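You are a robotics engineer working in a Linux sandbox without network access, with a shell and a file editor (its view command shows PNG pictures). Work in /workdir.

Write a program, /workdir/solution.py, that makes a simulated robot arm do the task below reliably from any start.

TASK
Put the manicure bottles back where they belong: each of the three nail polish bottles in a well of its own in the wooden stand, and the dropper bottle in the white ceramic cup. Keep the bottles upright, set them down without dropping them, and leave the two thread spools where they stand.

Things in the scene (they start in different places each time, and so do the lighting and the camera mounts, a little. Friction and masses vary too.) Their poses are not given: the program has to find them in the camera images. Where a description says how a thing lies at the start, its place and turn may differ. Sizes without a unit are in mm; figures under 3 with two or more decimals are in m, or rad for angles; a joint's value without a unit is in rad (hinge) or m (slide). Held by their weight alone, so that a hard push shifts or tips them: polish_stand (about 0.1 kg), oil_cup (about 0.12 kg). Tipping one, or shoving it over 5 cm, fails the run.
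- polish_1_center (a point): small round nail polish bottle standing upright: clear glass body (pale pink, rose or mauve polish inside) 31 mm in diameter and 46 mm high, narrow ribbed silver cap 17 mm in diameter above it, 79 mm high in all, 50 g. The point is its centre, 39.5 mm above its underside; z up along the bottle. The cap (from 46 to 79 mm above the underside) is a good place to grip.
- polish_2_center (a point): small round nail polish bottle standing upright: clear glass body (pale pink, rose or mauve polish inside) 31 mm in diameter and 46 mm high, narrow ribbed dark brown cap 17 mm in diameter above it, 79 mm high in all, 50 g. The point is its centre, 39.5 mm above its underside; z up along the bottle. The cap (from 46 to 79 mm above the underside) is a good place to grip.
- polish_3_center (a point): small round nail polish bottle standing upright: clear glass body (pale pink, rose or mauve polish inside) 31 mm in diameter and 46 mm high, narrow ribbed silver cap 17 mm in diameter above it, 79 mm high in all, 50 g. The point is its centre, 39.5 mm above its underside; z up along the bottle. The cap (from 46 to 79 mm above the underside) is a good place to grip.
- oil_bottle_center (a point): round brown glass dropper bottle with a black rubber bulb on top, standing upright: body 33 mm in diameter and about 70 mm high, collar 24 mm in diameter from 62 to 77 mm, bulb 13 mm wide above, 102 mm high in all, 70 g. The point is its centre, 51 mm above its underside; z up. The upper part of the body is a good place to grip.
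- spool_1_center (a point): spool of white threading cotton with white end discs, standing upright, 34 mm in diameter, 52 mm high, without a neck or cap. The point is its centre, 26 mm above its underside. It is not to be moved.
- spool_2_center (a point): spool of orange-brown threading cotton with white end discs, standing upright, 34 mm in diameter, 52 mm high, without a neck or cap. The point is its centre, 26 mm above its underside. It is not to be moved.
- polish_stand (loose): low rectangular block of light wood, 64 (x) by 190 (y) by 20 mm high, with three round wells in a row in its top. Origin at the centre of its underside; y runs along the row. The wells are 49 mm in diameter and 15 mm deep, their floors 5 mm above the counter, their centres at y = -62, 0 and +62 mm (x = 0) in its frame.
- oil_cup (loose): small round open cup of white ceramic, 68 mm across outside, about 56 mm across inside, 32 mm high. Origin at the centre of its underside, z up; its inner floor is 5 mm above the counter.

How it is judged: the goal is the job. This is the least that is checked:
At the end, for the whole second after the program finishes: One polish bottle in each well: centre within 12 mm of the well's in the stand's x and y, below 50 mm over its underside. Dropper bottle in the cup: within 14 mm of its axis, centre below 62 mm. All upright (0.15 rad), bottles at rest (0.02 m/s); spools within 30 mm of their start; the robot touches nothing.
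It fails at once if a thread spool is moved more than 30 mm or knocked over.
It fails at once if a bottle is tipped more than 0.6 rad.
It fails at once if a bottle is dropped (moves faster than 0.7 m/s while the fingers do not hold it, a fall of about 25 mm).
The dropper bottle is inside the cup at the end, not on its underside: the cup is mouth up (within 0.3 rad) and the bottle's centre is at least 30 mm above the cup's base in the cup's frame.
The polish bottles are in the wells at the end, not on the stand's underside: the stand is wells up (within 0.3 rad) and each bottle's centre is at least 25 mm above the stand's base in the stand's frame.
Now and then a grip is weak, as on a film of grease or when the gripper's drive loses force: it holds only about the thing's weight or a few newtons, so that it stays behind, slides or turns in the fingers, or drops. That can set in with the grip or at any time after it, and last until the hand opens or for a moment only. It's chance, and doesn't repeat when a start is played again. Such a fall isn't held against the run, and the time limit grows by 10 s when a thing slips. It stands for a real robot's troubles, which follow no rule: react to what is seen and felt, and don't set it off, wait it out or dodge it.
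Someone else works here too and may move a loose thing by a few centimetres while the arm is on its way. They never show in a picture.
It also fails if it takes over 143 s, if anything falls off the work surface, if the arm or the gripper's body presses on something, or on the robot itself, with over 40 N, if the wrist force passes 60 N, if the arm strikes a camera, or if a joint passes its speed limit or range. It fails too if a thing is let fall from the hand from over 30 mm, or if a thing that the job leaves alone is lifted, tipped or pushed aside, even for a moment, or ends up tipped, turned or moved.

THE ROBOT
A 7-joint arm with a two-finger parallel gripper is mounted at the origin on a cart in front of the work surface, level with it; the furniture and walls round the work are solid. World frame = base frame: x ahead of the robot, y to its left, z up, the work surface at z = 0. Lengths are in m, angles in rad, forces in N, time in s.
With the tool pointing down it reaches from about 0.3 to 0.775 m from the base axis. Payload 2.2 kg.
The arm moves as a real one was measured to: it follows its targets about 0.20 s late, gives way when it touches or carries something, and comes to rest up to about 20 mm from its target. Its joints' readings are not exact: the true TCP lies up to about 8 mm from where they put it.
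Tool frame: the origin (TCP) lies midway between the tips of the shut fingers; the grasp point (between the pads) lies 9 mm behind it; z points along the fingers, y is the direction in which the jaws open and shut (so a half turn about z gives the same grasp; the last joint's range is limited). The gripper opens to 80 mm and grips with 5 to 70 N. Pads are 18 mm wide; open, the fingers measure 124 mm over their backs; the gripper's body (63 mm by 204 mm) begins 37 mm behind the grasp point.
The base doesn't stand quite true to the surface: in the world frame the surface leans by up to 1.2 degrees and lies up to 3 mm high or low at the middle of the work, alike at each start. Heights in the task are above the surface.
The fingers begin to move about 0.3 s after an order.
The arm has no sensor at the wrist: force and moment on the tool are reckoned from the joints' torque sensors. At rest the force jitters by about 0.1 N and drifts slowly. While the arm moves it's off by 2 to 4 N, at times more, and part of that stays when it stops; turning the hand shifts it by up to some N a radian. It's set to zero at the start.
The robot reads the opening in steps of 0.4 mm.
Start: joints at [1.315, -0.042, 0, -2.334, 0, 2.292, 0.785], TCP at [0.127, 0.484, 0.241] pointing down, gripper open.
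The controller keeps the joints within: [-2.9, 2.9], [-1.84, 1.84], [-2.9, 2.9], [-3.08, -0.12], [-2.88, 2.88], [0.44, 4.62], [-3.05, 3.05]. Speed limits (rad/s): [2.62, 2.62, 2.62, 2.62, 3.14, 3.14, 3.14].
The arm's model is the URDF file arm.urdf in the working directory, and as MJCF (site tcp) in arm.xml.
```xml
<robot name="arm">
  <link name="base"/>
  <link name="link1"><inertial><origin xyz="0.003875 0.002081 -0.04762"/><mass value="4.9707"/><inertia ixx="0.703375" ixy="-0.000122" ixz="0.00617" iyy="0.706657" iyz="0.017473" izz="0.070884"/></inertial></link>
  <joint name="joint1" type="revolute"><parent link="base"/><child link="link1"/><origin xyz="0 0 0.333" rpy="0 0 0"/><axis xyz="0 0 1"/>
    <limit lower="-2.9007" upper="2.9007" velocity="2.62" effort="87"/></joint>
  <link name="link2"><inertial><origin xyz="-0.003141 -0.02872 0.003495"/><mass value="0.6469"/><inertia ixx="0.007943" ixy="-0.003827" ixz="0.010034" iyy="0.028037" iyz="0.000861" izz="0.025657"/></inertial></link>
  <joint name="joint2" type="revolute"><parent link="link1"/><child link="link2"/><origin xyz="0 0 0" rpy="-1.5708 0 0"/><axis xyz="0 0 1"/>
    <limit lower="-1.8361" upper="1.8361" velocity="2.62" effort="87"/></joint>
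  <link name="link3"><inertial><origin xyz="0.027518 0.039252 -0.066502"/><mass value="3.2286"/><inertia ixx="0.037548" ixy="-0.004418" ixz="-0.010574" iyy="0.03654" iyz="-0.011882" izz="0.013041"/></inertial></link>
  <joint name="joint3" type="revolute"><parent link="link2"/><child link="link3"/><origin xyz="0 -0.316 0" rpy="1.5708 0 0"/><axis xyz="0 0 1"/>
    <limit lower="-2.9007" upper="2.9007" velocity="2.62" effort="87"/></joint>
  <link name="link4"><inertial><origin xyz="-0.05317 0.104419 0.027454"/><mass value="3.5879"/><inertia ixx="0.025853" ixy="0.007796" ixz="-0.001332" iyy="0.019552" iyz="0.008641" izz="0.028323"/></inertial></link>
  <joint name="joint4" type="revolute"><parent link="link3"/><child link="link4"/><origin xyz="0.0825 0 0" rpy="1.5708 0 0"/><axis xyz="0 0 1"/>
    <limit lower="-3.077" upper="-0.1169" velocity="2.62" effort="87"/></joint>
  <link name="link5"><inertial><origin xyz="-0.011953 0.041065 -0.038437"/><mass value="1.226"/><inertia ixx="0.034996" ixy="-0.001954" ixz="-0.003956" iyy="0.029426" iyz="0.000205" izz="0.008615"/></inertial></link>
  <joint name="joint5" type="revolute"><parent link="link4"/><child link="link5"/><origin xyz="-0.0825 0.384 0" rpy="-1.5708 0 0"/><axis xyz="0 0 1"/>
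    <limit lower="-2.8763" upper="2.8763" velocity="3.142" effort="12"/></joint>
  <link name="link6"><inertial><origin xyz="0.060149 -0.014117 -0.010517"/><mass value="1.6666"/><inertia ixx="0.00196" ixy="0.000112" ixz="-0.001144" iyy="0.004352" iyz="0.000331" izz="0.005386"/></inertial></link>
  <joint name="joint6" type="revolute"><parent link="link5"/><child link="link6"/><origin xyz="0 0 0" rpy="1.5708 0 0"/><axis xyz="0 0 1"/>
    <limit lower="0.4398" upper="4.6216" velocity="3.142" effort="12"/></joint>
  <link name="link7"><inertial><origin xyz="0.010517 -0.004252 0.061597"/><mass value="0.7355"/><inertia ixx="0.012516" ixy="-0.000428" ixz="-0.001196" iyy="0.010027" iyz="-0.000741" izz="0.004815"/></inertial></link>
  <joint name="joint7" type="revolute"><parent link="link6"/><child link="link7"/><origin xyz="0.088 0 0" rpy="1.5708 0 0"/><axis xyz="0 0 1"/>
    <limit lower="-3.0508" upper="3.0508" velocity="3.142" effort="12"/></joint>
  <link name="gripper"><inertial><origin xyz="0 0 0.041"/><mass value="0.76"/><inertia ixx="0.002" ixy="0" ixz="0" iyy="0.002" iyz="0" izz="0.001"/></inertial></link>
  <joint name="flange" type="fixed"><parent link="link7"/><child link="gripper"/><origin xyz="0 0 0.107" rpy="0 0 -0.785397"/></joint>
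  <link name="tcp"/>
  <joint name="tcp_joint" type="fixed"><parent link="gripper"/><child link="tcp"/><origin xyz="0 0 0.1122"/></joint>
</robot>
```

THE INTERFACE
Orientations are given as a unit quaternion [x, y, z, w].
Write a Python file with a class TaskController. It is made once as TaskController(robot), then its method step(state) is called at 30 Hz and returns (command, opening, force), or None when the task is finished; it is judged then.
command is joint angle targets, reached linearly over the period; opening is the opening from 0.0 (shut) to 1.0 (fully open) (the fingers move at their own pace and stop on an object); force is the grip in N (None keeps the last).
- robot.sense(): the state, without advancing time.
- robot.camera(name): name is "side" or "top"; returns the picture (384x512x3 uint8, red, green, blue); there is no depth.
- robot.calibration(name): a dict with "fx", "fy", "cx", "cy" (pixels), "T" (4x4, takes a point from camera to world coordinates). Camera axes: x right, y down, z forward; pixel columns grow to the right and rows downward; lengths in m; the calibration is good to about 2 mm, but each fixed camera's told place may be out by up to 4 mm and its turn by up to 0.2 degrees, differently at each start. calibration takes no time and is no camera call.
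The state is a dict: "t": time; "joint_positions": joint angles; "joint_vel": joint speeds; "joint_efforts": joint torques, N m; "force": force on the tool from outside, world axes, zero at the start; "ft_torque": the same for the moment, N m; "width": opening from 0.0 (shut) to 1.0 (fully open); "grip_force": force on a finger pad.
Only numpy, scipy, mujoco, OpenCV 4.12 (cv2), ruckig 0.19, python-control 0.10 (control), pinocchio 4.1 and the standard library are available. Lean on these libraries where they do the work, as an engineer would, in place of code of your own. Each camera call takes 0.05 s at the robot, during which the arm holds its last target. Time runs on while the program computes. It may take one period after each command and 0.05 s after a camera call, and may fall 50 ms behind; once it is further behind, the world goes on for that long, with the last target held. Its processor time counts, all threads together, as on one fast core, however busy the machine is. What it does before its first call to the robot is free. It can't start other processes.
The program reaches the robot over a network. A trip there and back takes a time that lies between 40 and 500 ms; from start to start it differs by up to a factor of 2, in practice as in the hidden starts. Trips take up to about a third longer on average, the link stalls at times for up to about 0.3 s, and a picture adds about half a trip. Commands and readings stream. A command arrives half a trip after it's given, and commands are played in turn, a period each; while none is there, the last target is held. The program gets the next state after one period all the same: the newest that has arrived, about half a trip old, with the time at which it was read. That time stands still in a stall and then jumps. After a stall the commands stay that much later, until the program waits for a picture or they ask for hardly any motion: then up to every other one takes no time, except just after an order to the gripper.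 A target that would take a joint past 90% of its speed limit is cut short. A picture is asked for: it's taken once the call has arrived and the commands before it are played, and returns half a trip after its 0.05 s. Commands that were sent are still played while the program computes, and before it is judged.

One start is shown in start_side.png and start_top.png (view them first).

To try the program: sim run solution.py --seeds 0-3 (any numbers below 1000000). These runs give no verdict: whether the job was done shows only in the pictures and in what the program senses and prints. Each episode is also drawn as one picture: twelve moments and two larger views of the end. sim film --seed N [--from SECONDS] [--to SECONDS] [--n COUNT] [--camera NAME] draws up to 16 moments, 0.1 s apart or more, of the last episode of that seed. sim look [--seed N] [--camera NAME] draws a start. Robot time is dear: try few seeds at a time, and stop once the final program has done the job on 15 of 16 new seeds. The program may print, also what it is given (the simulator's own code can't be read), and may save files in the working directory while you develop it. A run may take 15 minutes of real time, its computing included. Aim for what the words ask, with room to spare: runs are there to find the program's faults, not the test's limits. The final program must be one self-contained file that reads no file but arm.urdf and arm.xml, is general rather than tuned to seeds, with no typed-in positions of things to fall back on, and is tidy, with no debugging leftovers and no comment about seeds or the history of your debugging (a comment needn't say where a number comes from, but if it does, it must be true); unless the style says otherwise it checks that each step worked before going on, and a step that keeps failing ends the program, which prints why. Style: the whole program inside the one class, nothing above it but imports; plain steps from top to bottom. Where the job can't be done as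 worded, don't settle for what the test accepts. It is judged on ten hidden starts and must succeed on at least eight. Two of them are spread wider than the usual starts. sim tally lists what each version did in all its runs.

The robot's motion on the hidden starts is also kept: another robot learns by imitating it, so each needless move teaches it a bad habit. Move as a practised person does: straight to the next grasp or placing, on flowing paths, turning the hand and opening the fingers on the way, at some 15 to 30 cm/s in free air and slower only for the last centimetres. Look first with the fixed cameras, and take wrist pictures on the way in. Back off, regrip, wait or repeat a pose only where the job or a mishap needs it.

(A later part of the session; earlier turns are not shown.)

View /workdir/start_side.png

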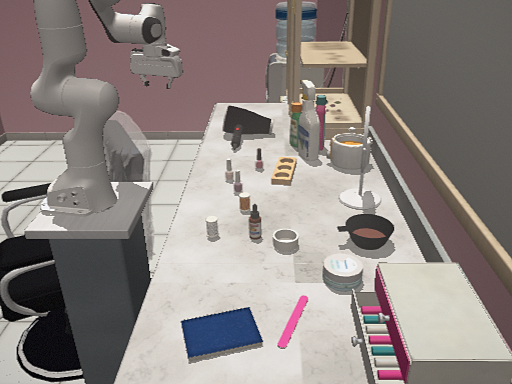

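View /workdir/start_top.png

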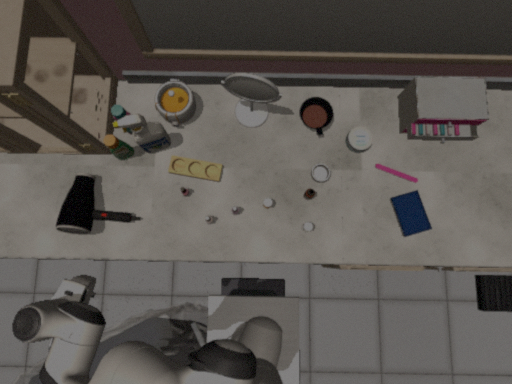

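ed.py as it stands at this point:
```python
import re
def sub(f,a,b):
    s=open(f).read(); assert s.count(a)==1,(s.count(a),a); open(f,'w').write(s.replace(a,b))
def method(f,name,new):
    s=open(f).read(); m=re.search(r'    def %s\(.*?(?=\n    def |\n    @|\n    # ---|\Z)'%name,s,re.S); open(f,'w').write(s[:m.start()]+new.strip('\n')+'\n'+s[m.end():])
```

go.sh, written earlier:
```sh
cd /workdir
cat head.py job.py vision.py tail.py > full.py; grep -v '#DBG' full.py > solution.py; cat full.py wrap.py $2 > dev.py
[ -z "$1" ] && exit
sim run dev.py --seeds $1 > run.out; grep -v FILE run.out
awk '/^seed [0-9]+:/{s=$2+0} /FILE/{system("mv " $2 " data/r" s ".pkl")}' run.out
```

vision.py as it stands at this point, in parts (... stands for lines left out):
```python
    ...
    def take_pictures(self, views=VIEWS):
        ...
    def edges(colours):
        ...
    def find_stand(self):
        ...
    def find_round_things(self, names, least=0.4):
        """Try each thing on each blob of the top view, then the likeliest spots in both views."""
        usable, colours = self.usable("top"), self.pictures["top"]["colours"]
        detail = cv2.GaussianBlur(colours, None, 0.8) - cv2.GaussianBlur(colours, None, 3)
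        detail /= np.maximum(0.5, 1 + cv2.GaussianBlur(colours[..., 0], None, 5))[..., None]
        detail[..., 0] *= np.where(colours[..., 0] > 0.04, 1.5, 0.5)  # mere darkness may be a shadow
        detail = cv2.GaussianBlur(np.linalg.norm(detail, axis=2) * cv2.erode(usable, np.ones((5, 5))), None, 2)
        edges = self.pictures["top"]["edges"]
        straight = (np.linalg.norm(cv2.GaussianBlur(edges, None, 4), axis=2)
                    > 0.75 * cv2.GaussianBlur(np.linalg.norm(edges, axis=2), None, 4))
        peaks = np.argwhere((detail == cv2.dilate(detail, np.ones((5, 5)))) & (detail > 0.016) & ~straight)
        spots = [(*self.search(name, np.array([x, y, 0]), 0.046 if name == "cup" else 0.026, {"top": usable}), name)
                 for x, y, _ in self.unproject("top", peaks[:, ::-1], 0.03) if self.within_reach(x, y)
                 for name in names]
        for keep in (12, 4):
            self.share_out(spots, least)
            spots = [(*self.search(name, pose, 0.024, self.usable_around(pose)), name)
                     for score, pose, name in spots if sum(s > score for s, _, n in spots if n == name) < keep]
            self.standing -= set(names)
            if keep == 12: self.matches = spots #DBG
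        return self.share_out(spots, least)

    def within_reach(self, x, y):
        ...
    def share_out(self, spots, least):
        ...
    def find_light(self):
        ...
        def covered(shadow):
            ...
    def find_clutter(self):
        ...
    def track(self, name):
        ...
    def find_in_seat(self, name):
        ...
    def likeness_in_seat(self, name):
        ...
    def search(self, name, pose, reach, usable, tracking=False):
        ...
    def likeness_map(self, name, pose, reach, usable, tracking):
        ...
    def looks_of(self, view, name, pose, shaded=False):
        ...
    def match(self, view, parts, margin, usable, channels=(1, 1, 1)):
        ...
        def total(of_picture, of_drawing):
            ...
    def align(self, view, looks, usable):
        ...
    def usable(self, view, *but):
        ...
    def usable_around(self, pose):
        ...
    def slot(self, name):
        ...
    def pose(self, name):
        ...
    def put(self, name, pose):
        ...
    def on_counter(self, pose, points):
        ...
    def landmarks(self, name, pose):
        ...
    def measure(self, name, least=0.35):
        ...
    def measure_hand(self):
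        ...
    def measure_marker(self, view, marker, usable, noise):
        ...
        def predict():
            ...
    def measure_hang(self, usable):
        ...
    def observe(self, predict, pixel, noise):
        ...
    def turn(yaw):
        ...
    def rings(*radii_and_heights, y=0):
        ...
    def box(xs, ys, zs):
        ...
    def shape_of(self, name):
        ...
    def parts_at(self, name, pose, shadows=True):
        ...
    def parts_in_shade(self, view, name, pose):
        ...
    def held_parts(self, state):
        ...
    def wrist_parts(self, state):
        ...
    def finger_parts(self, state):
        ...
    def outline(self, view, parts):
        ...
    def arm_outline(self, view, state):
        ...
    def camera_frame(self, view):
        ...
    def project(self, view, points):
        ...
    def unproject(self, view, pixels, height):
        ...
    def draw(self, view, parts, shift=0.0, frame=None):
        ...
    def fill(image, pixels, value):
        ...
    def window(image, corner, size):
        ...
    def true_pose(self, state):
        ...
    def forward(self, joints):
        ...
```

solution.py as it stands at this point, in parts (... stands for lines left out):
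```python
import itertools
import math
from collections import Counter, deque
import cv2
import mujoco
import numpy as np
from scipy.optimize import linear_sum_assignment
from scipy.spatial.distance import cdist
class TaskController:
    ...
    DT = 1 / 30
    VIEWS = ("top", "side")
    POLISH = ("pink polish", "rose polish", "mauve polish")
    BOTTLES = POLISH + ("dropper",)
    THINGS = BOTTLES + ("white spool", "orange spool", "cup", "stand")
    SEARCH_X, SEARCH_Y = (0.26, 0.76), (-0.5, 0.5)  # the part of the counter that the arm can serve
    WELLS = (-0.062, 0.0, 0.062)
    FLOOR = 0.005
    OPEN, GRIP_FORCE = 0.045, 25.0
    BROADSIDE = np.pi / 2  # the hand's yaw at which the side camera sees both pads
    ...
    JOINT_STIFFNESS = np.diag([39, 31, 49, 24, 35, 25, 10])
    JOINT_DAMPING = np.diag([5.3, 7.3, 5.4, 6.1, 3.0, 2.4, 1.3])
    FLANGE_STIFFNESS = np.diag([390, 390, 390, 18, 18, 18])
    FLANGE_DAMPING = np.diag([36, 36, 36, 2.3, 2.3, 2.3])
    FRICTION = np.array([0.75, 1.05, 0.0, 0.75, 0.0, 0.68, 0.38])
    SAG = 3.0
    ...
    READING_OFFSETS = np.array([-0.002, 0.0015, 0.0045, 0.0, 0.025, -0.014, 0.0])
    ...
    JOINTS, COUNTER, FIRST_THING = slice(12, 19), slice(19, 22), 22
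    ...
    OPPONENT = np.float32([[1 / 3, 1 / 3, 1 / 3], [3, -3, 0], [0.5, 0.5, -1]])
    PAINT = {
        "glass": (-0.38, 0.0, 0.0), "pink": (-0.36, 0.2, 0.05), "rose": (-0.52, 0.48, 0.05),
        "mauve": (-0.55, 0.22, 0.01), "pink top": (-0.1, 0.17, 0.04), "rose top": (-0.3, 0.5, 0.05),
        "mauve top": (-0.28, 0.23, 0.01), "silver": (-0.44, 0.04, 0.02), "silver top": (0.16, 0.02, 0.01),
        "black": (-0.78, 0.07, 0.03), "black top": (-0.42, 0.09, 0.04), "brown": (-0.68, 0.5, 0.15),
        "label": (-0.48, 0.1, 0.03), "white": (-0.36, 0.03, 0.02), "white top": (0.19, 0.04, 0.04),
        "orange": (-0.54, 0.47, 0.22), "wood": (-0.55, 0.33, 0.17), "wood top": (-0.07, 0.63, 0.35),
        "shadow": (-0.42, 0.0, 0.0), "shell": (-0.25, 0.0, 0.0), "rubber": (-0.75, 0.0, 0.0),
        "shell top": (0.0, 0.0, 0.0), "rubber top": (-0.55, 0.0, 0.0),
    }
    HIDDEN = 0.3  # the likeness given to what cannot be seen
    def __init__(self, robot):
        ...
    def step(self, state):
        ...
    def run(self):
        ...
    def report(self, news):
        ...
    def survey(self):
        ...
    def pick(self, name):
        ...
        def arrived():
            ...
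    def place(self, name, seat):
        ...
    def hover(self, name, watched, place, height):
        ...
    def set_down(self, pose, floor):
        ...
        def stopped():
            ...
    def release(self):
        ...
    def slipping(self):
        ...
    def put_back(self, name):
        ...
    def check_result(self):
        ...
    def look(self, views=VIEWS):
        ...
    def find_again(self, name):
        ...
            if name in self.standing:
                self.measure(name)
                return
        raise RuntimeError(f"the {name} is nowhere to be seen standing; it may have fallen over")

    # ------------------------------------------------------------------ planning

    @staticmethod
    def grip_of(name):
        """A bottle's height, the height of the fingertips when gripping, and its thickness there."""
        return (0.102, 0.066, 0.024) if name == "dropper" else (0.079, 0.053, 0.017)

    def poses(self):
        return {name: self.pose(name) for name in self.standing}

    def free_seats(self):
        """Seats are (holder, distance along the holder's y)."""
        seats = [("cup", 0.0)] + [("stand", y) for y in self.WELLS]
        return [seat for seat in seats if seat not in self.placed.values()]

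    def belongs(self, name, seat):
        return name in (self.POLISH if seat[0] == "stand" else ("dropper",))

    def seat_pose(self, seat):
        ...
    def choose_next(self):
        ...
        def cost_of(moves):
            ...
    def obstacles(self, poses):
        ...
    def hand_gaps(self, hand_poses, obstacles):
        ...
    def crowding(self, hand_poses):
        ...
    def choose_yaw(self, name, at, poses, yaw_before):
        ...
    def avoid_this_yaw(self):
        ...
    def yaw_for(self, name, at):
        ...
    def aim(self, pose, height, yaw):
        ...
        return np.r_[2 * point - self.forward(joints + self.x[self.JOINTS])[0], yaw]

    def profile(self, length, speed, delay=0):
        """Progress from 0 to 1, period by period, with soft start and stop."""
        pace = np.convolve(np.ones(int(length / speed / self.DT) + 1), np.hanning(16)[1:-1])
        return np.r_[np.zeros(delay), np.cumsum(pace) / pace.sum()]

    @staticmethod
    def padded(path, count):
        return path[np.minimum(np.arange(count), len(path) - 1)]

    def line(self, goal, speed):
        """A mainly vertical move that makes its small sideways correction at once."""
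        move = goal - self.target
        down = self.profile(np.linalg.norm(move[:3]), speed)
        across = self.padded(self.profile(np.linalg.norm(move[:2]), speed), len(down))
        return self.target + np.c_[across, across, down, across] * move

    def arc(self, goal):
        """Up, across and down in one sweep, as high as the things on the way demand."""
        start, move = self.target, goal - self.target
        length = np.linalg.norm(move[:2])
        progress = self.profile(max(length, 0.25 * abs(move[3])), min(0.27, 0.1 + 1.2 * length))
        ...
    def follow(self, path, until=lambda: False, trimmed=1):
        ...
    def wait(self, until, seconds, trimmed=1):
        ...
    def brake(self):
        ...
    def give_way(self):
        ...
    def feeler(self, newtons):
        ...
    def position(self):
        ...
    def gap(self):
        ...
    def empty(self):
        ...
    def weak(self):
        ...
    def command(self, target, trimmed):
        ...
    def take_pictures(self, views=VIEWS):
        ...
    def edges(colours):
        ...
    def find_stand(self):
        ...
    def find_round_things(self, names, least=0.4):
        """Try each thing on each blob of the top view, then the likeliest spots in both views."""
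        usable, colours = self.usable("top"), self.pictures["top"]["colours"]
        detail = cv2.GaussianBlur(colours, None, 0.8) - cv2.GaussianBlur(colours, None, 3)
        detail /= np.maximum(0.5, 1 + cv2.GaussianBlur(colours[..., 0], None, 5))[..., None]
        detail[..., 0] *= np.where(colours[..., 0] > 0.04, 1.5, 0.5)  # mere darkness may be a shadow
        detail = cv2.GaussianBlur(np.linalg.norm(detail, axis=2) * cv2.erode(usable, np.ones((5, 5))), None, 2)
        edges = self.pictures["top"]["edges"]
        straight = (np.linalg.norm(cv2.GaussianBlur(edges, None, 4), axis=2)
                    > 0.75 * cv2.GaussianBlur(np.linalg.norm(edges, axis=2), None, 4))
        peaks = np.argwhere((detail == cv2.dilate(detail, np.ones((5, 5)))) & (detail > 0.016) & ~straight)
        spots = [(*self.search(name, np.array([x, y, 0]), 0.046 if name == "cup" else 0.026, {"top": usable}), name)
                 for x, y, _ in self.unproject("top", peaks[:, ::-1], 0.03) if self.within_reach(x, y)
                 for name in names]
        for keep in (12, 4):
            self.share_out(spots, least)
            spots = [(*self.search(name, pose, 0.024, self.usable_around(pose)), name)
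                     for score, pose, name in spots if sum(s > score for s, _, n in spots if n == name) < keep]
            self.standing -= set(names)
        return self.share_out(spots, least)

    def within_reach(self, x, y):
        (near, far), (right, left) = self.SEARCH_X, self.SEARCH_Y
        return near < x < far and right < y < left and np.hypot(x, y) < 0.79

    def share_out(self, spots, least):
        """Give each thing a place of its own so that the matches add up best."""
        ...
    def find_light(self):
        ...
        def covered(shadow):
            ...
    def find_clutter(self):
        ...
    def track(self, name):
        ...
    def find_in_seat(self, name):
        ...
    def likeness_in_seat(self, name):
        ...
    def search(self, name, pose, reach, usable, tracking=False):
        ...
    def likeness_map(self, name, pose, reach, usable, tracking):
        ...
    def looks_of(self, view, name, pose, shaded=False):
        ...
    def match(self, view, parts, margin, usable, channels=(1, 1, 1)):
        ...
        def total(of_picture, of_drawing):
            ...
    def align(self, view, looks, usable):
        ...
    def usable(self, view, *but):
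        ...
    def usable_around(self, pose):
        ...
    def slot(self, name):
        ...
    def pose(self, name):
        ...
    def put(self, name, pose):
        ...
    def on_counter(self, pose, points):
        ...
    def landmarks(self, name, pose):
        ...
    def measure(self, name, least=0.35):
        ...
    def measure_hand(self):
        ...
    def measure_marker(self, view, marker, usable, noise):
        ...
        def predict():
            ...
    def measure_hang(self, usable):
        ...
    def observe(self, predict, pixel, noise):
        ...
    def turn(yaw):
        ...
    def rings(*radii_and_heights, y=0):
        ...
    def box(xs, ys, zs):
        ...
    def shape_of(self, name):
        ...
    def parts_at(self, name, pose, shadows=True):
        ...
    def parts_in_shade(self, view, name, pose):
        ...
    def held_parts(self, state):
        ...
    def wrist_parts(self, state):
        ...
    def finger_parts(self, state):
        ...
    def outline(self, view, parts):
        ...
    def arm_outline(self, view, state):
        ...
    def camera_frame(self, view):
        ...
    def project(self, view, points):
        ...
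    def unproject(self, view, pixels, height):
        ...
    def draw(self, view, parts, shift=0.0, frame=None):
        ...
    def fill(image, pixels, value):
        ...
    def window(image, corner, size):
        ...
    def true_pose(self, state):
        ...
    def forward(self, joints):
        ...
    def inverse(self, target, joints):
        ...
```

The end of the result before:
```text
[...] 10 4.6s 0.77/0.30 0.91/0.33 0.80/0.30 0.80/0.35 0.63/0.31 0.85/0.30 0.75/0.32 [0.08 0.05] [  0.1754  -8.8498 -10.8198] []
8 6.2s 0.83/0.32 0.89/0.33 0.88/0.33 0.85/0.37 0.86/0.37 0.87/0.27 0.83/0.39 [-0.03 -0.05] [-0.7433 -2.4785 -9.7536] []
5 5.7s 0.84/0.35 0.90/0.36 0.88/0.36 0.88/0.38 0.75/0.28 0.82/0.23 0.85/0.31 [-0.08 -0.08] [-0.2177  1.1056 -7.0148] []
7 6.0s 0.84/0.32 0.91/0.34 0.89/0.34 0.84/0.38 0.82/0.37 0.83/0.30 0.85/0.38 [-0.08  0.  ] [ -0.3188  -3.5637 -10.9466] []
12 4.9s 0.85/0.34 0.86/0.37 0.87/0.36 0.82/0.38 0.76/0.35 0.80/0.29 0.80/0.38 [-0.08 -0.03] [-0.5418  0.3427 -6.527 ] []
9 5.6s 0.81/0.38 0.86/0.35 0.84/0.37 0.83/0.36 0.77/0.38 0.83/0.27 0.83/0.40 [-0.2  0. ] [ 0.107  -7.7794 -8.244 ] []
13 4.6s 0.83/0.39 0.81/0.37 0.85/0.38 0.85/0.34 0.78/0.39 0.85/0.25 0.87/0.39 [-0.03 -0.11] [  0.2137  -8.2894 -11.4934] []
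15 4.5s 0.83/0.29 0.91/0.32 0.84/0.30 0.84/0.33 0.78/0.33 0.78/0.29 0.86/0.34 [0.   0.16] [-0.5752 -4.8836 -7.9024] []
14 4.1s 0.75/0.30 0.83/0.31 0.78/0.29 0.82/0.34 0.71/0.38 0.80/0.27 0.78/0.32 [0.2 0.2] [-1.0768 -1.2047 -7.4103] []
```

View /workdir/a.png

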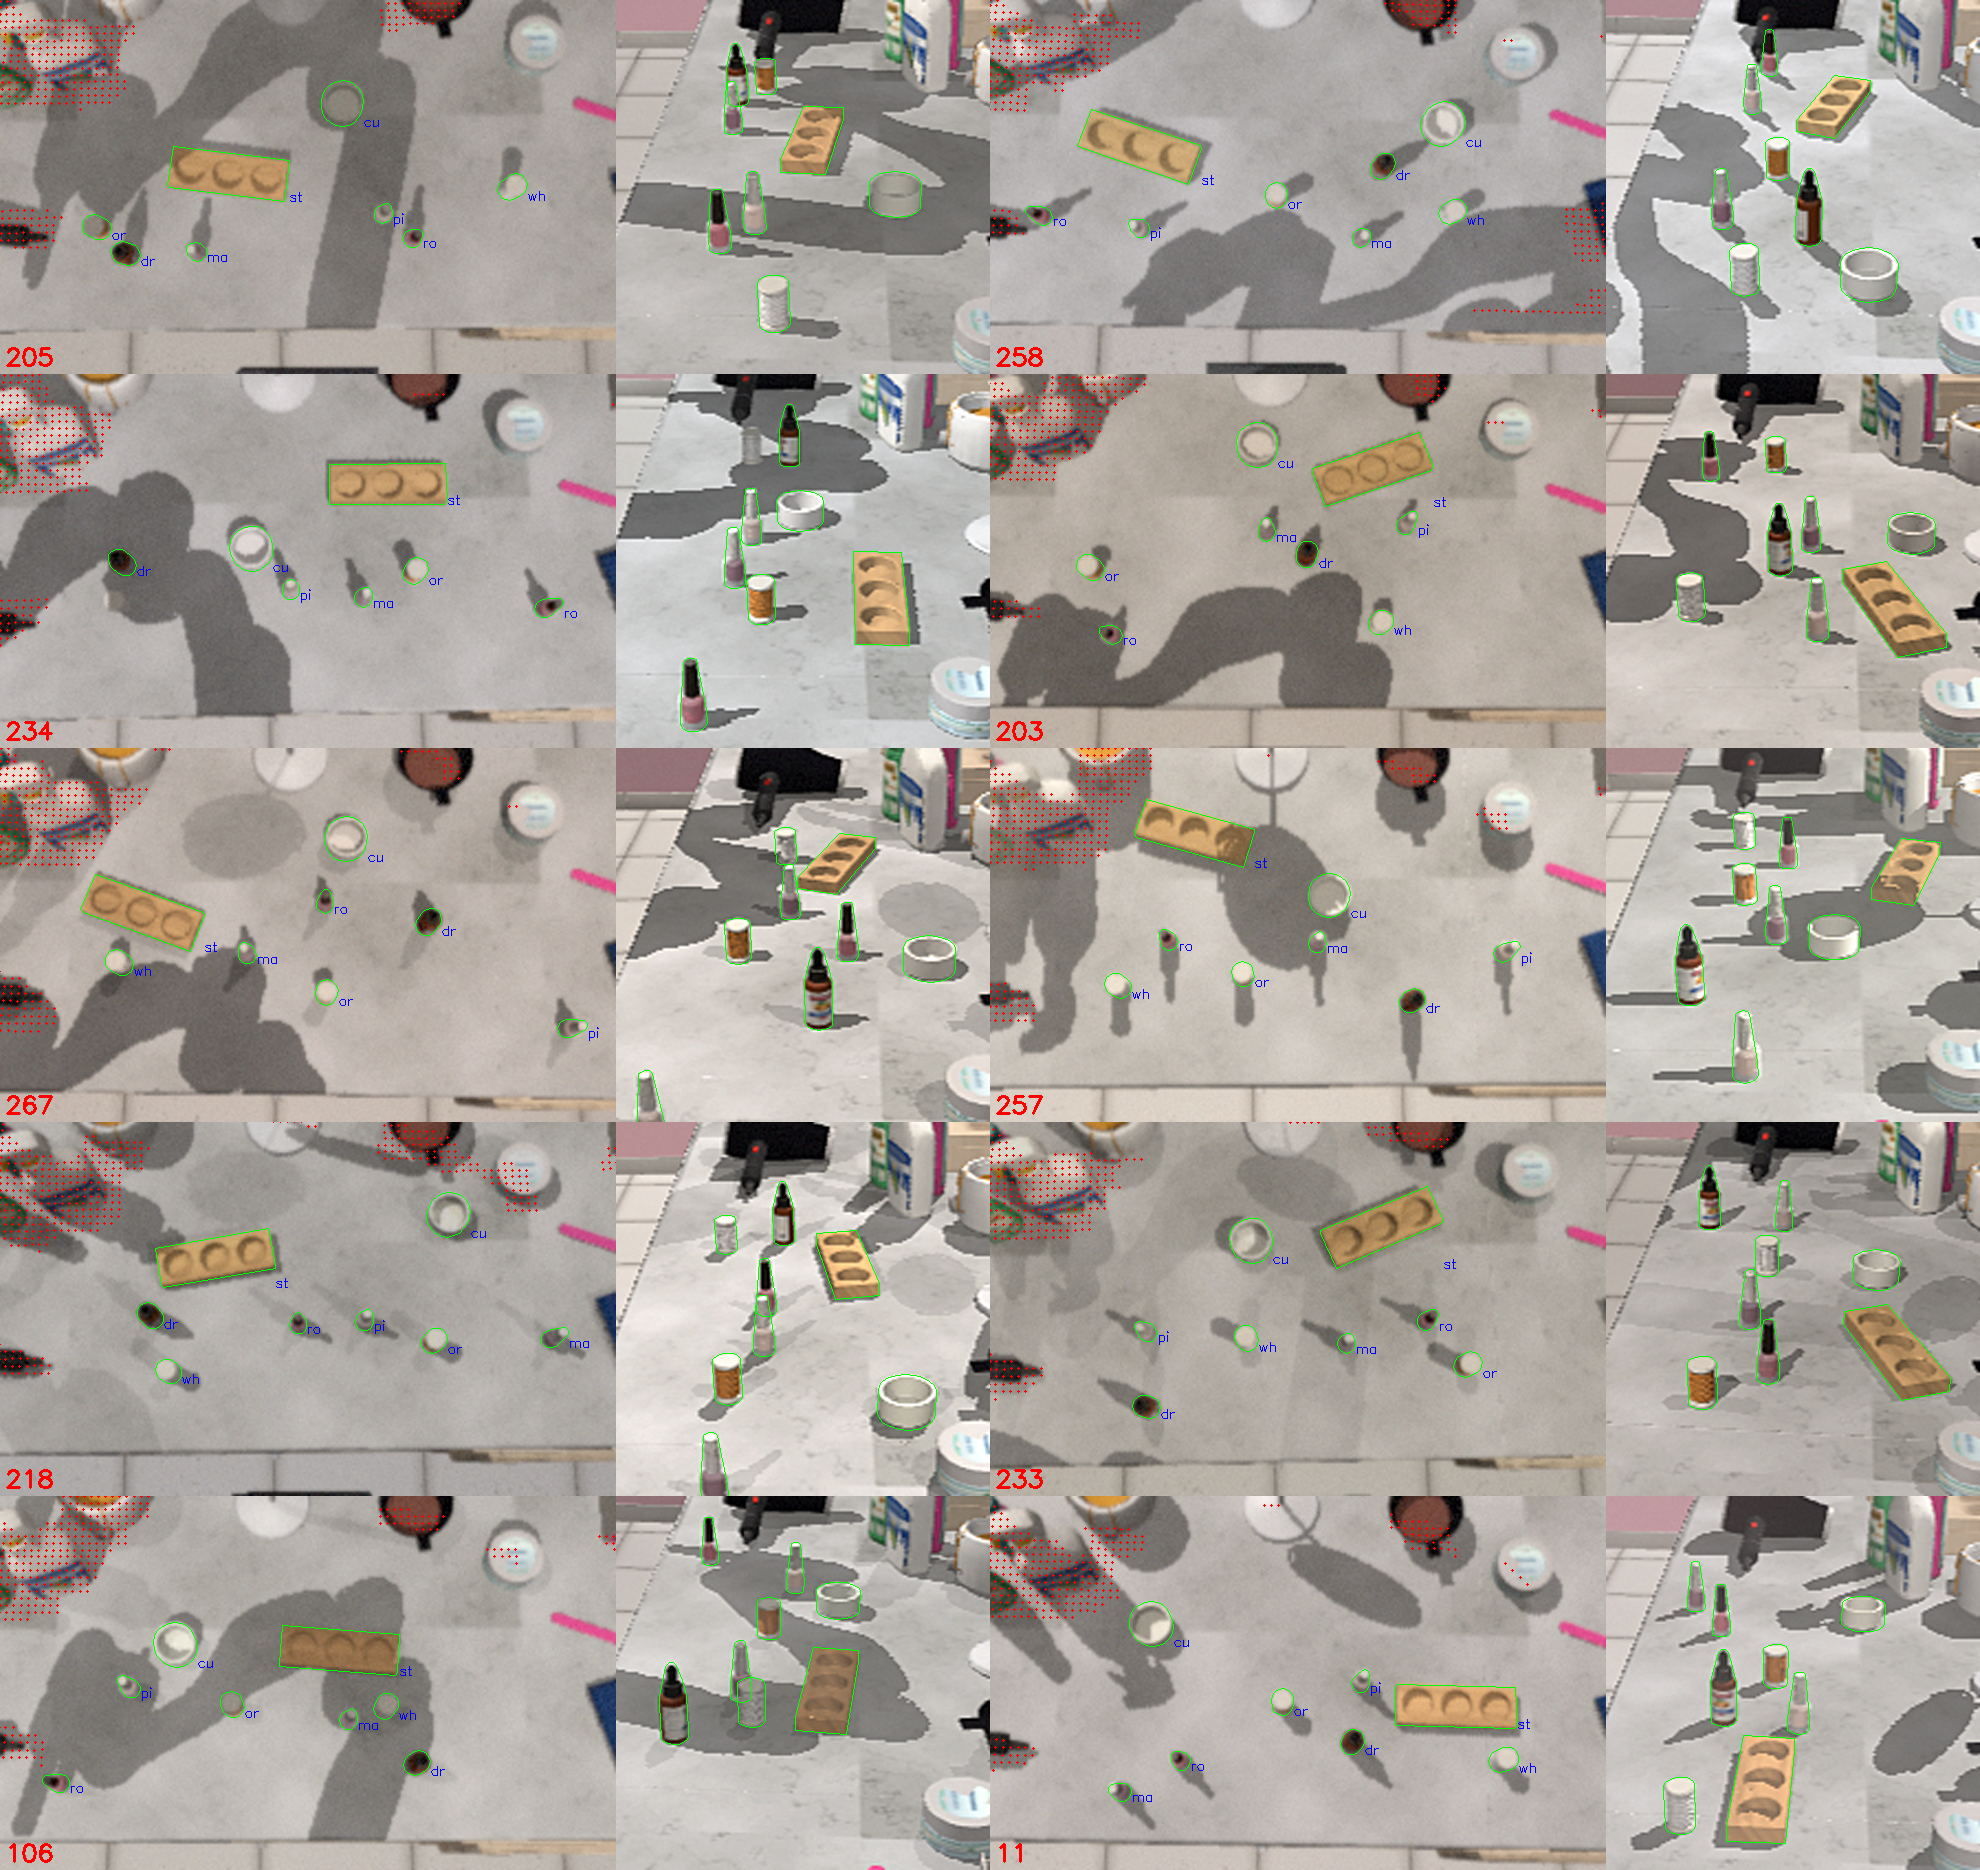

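```bash
cd /workdir; python - <<'E'
from ed import *
f='vision.py'
sub(f,'''for score, pose, name in spots if sum(s > score for s, _, n in spots if n == name) < keep]''','''for pose, name in self.shortlist(spots, keep)]''')
sub(f,'for keep in (12, 4)','for keep in (9, 4)'); sub(f,'keep == 12','keep == 9')
sub(f,'''    def within_reach(''','''    @staticmethod
    def shortlist(spots, count):
        """Each thing's best few spots, without doubles."""
        chosen = []
        for _, pose, name in sorted(spots, key=lambda spot: -spot[0]):
            others = [other for other, its_name in chosen if its_name == name]
            if len(others) < count and all(math.dist(pose, other) > 0.012 for other in others):
                chosen.append((pose, name))
        return chosen

    def within_reach(''')
E
bash go.sh; OMP_NUM_THREADS=1 python tv2.py 205 258 234 203 267 257 218 233 106 11 207 0 2 5 10 15 | cut -c1-85; for s in 205 234 257 101; do sim run solution.py --seeds $s; done
```

```text
203 7.4s 0.77/0.24 0.81/0.28 0.83/0.25 0.83/0.30 0.65/0.42 0.82/0.34 0.80/0.30 [ 0.47
234 8.3s 0.79/0.30 0.84/0.20 0.76/0.31 0.80/0.24 0.38/0.44 0.81/0.37 0.71/0.40 [0.78 
258 8.4s 0.75/0.24 0.73/0.36 0.71/0.30 0.78/0.31 0.60/0.32 0.78/0.25 0.69/0.49 [ 0.42
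205 9.7s 0.75/0.30 0.80/0.30 0.76/0.30 0.75/0.31 0.73/0.44 0.71/0.29 0.52/0.36 [ 0.95
267 7.9s 0.76/0.33 0.81/0.33 0.77/0.33 0.78/0.27 0.59/0.32 0.82/0.30 0.76/0.38 [0.5  
218 7.4s 0.73/0.38 0.83/0.21 0.80/0.35 0.82/0.31 0.75/0.47 0.81/0.38 0.79/0.54 [-0.25
257 9.1s 0.73/0.28 0.84/0.00 0.77/0.25 0.75/0.27 0.72/0.42 0.78/0.30 0.64/0.46 [-1.22
233 7.8s 0.64/0.38 0.83/0.25 0.74/0.39 0.74/0.27 0.77/0.37 0.80/0.32 0.71/0.42 [0.42 
0 4.1s 0.71/0.34 0.85/0.33 0.87/0.36 0.70/0.39 0.79/0.35 0.83/0.30 0.82/0.33 [ 0.   -
11 6.5s 0.75/0.21 0.83/0.28 0.80/0.00 0.80/0.29 0.68/0.39 0.81/0.31 0.65/0.55 [-0.5 -
106 8.7s 0.76/0.28 0.78/0.32 0.79/0.32 0.79/0.31 0.55/0.40 0.77/0.24 0.56/0.37 [ 0.  
207 7.6s 0.75/0.34 0.85/0.33 0.76/0.33 0.70/0.30 0.75/0.40 0.82/0.37 0.79/0.42 [-0.13
2 5.8s 0.80/0.34 0.85/0.36 0.82/0.34 0.79/0.36 0.75/0.44 0.81/0.36 0.85/0.43 [-0.03 -
5 5.3s 0.84/0.35 0.90/0.36 0.88/0.36 0.88/0.38 0.75/0.28 0.82/0.22 0.85/0.31 [-0.08 -
10 4.3s 0.77/0.30 0.91/0.33 0.80/0.30 0.80/0.34 0.63/0.31 0.85/0.30 0.74/0.32 [0.08 0
15 3.9s 0.83/0.29 0.91/0.31 0.84/0.30 0.84/0.33 0.78/0.33 0.78/0.26 0.86/0.34 [0.   0
seed 205: ran (45.19 s, 7.54 s of it while the program computed)
  peaks (forces smoothed over 0.04 s; joint_speed as a share of its limit): {'wrist_N': 8.94, 'joint_speed': 0.35}; upsets: ['polish_1 was moved 21 mm at 22.1 s']
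  printed:
     16.0 s: the mauve polish is in the stand
     22.9 s: the pink polish has moved 22 mm
     25.2 s: the dropper is in the cup
     33.3 s: the pink polish is in the stand
     42.3 s: the rose polish is in the stand
     43.8 s: done
seed 205 drawn, picture: /workdir/pics/film_65_205.png
1 run
seed 234: ran (45.8 s, 6.35 s of it while the program computed)
  peaks (forces smoothed over 0.04 s; joint_speed as a share of its limit): {'wrist_N': 8.8, 'joint_speed': 0.41}; upsets: ['polish_1 was moved 15 mm at 12.0 s']
  printed:
     12.9 s: the pink polish has moved 18 mm
     14.7 s: the dropper is in the cup
     21.9 s: the pink polish is in the stand
     26.4 s: the mauve polish slipped
     35.4 s: the mauve polish is in the stand
     43.1 s: the rose polish is in the stand
     44.5 s: done
seed 234 drawn, picture: /workdir/pics/film_66_234.png
1 run
seed 257: ran (50.51 s, 5.71 s of it while the program computed)
  peaks (forces smoothed over 0.04 s; joint_speed as a share of its limit): {'wrist_N': 8.69, 'joint_speed': 0.47}; upsets: ['polish_1 was moved 25 mm at 23.9 s']
  printed:
     10.8 s: the rose polish slipped
     20.6 s: the rose polish is in the stand
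     27.6 s: the pink polish has moved 24 mm
     29.5 s: the mauve polish is in the stand
     38.3 s: the dropper is in the cup
     47.7 s: the pink polish is in the stand
     49.1 s: done
seed 257 drawn, picture: /workdir/pics/film_67_257.png
1 run
seed 101: ran (39.71 s, 4.0 s of it while the program computed)
  peaks (forces smoothed over 0.04 s; joint_speed as a share of its limit): {'wrist_N': 4.44, 'joint_speed': 0.48}
  printed:
     12.4 s: the mauve polish is in the stand
     20.2 s: the rose polish is in the stand
     27.9 s: the dropper is in the cup
     36.9 s: the pink polish is in the stand
     38.4 s: done
seed 101 drawn, picture: /workdir/pics/film_68_101.png
1 run
```

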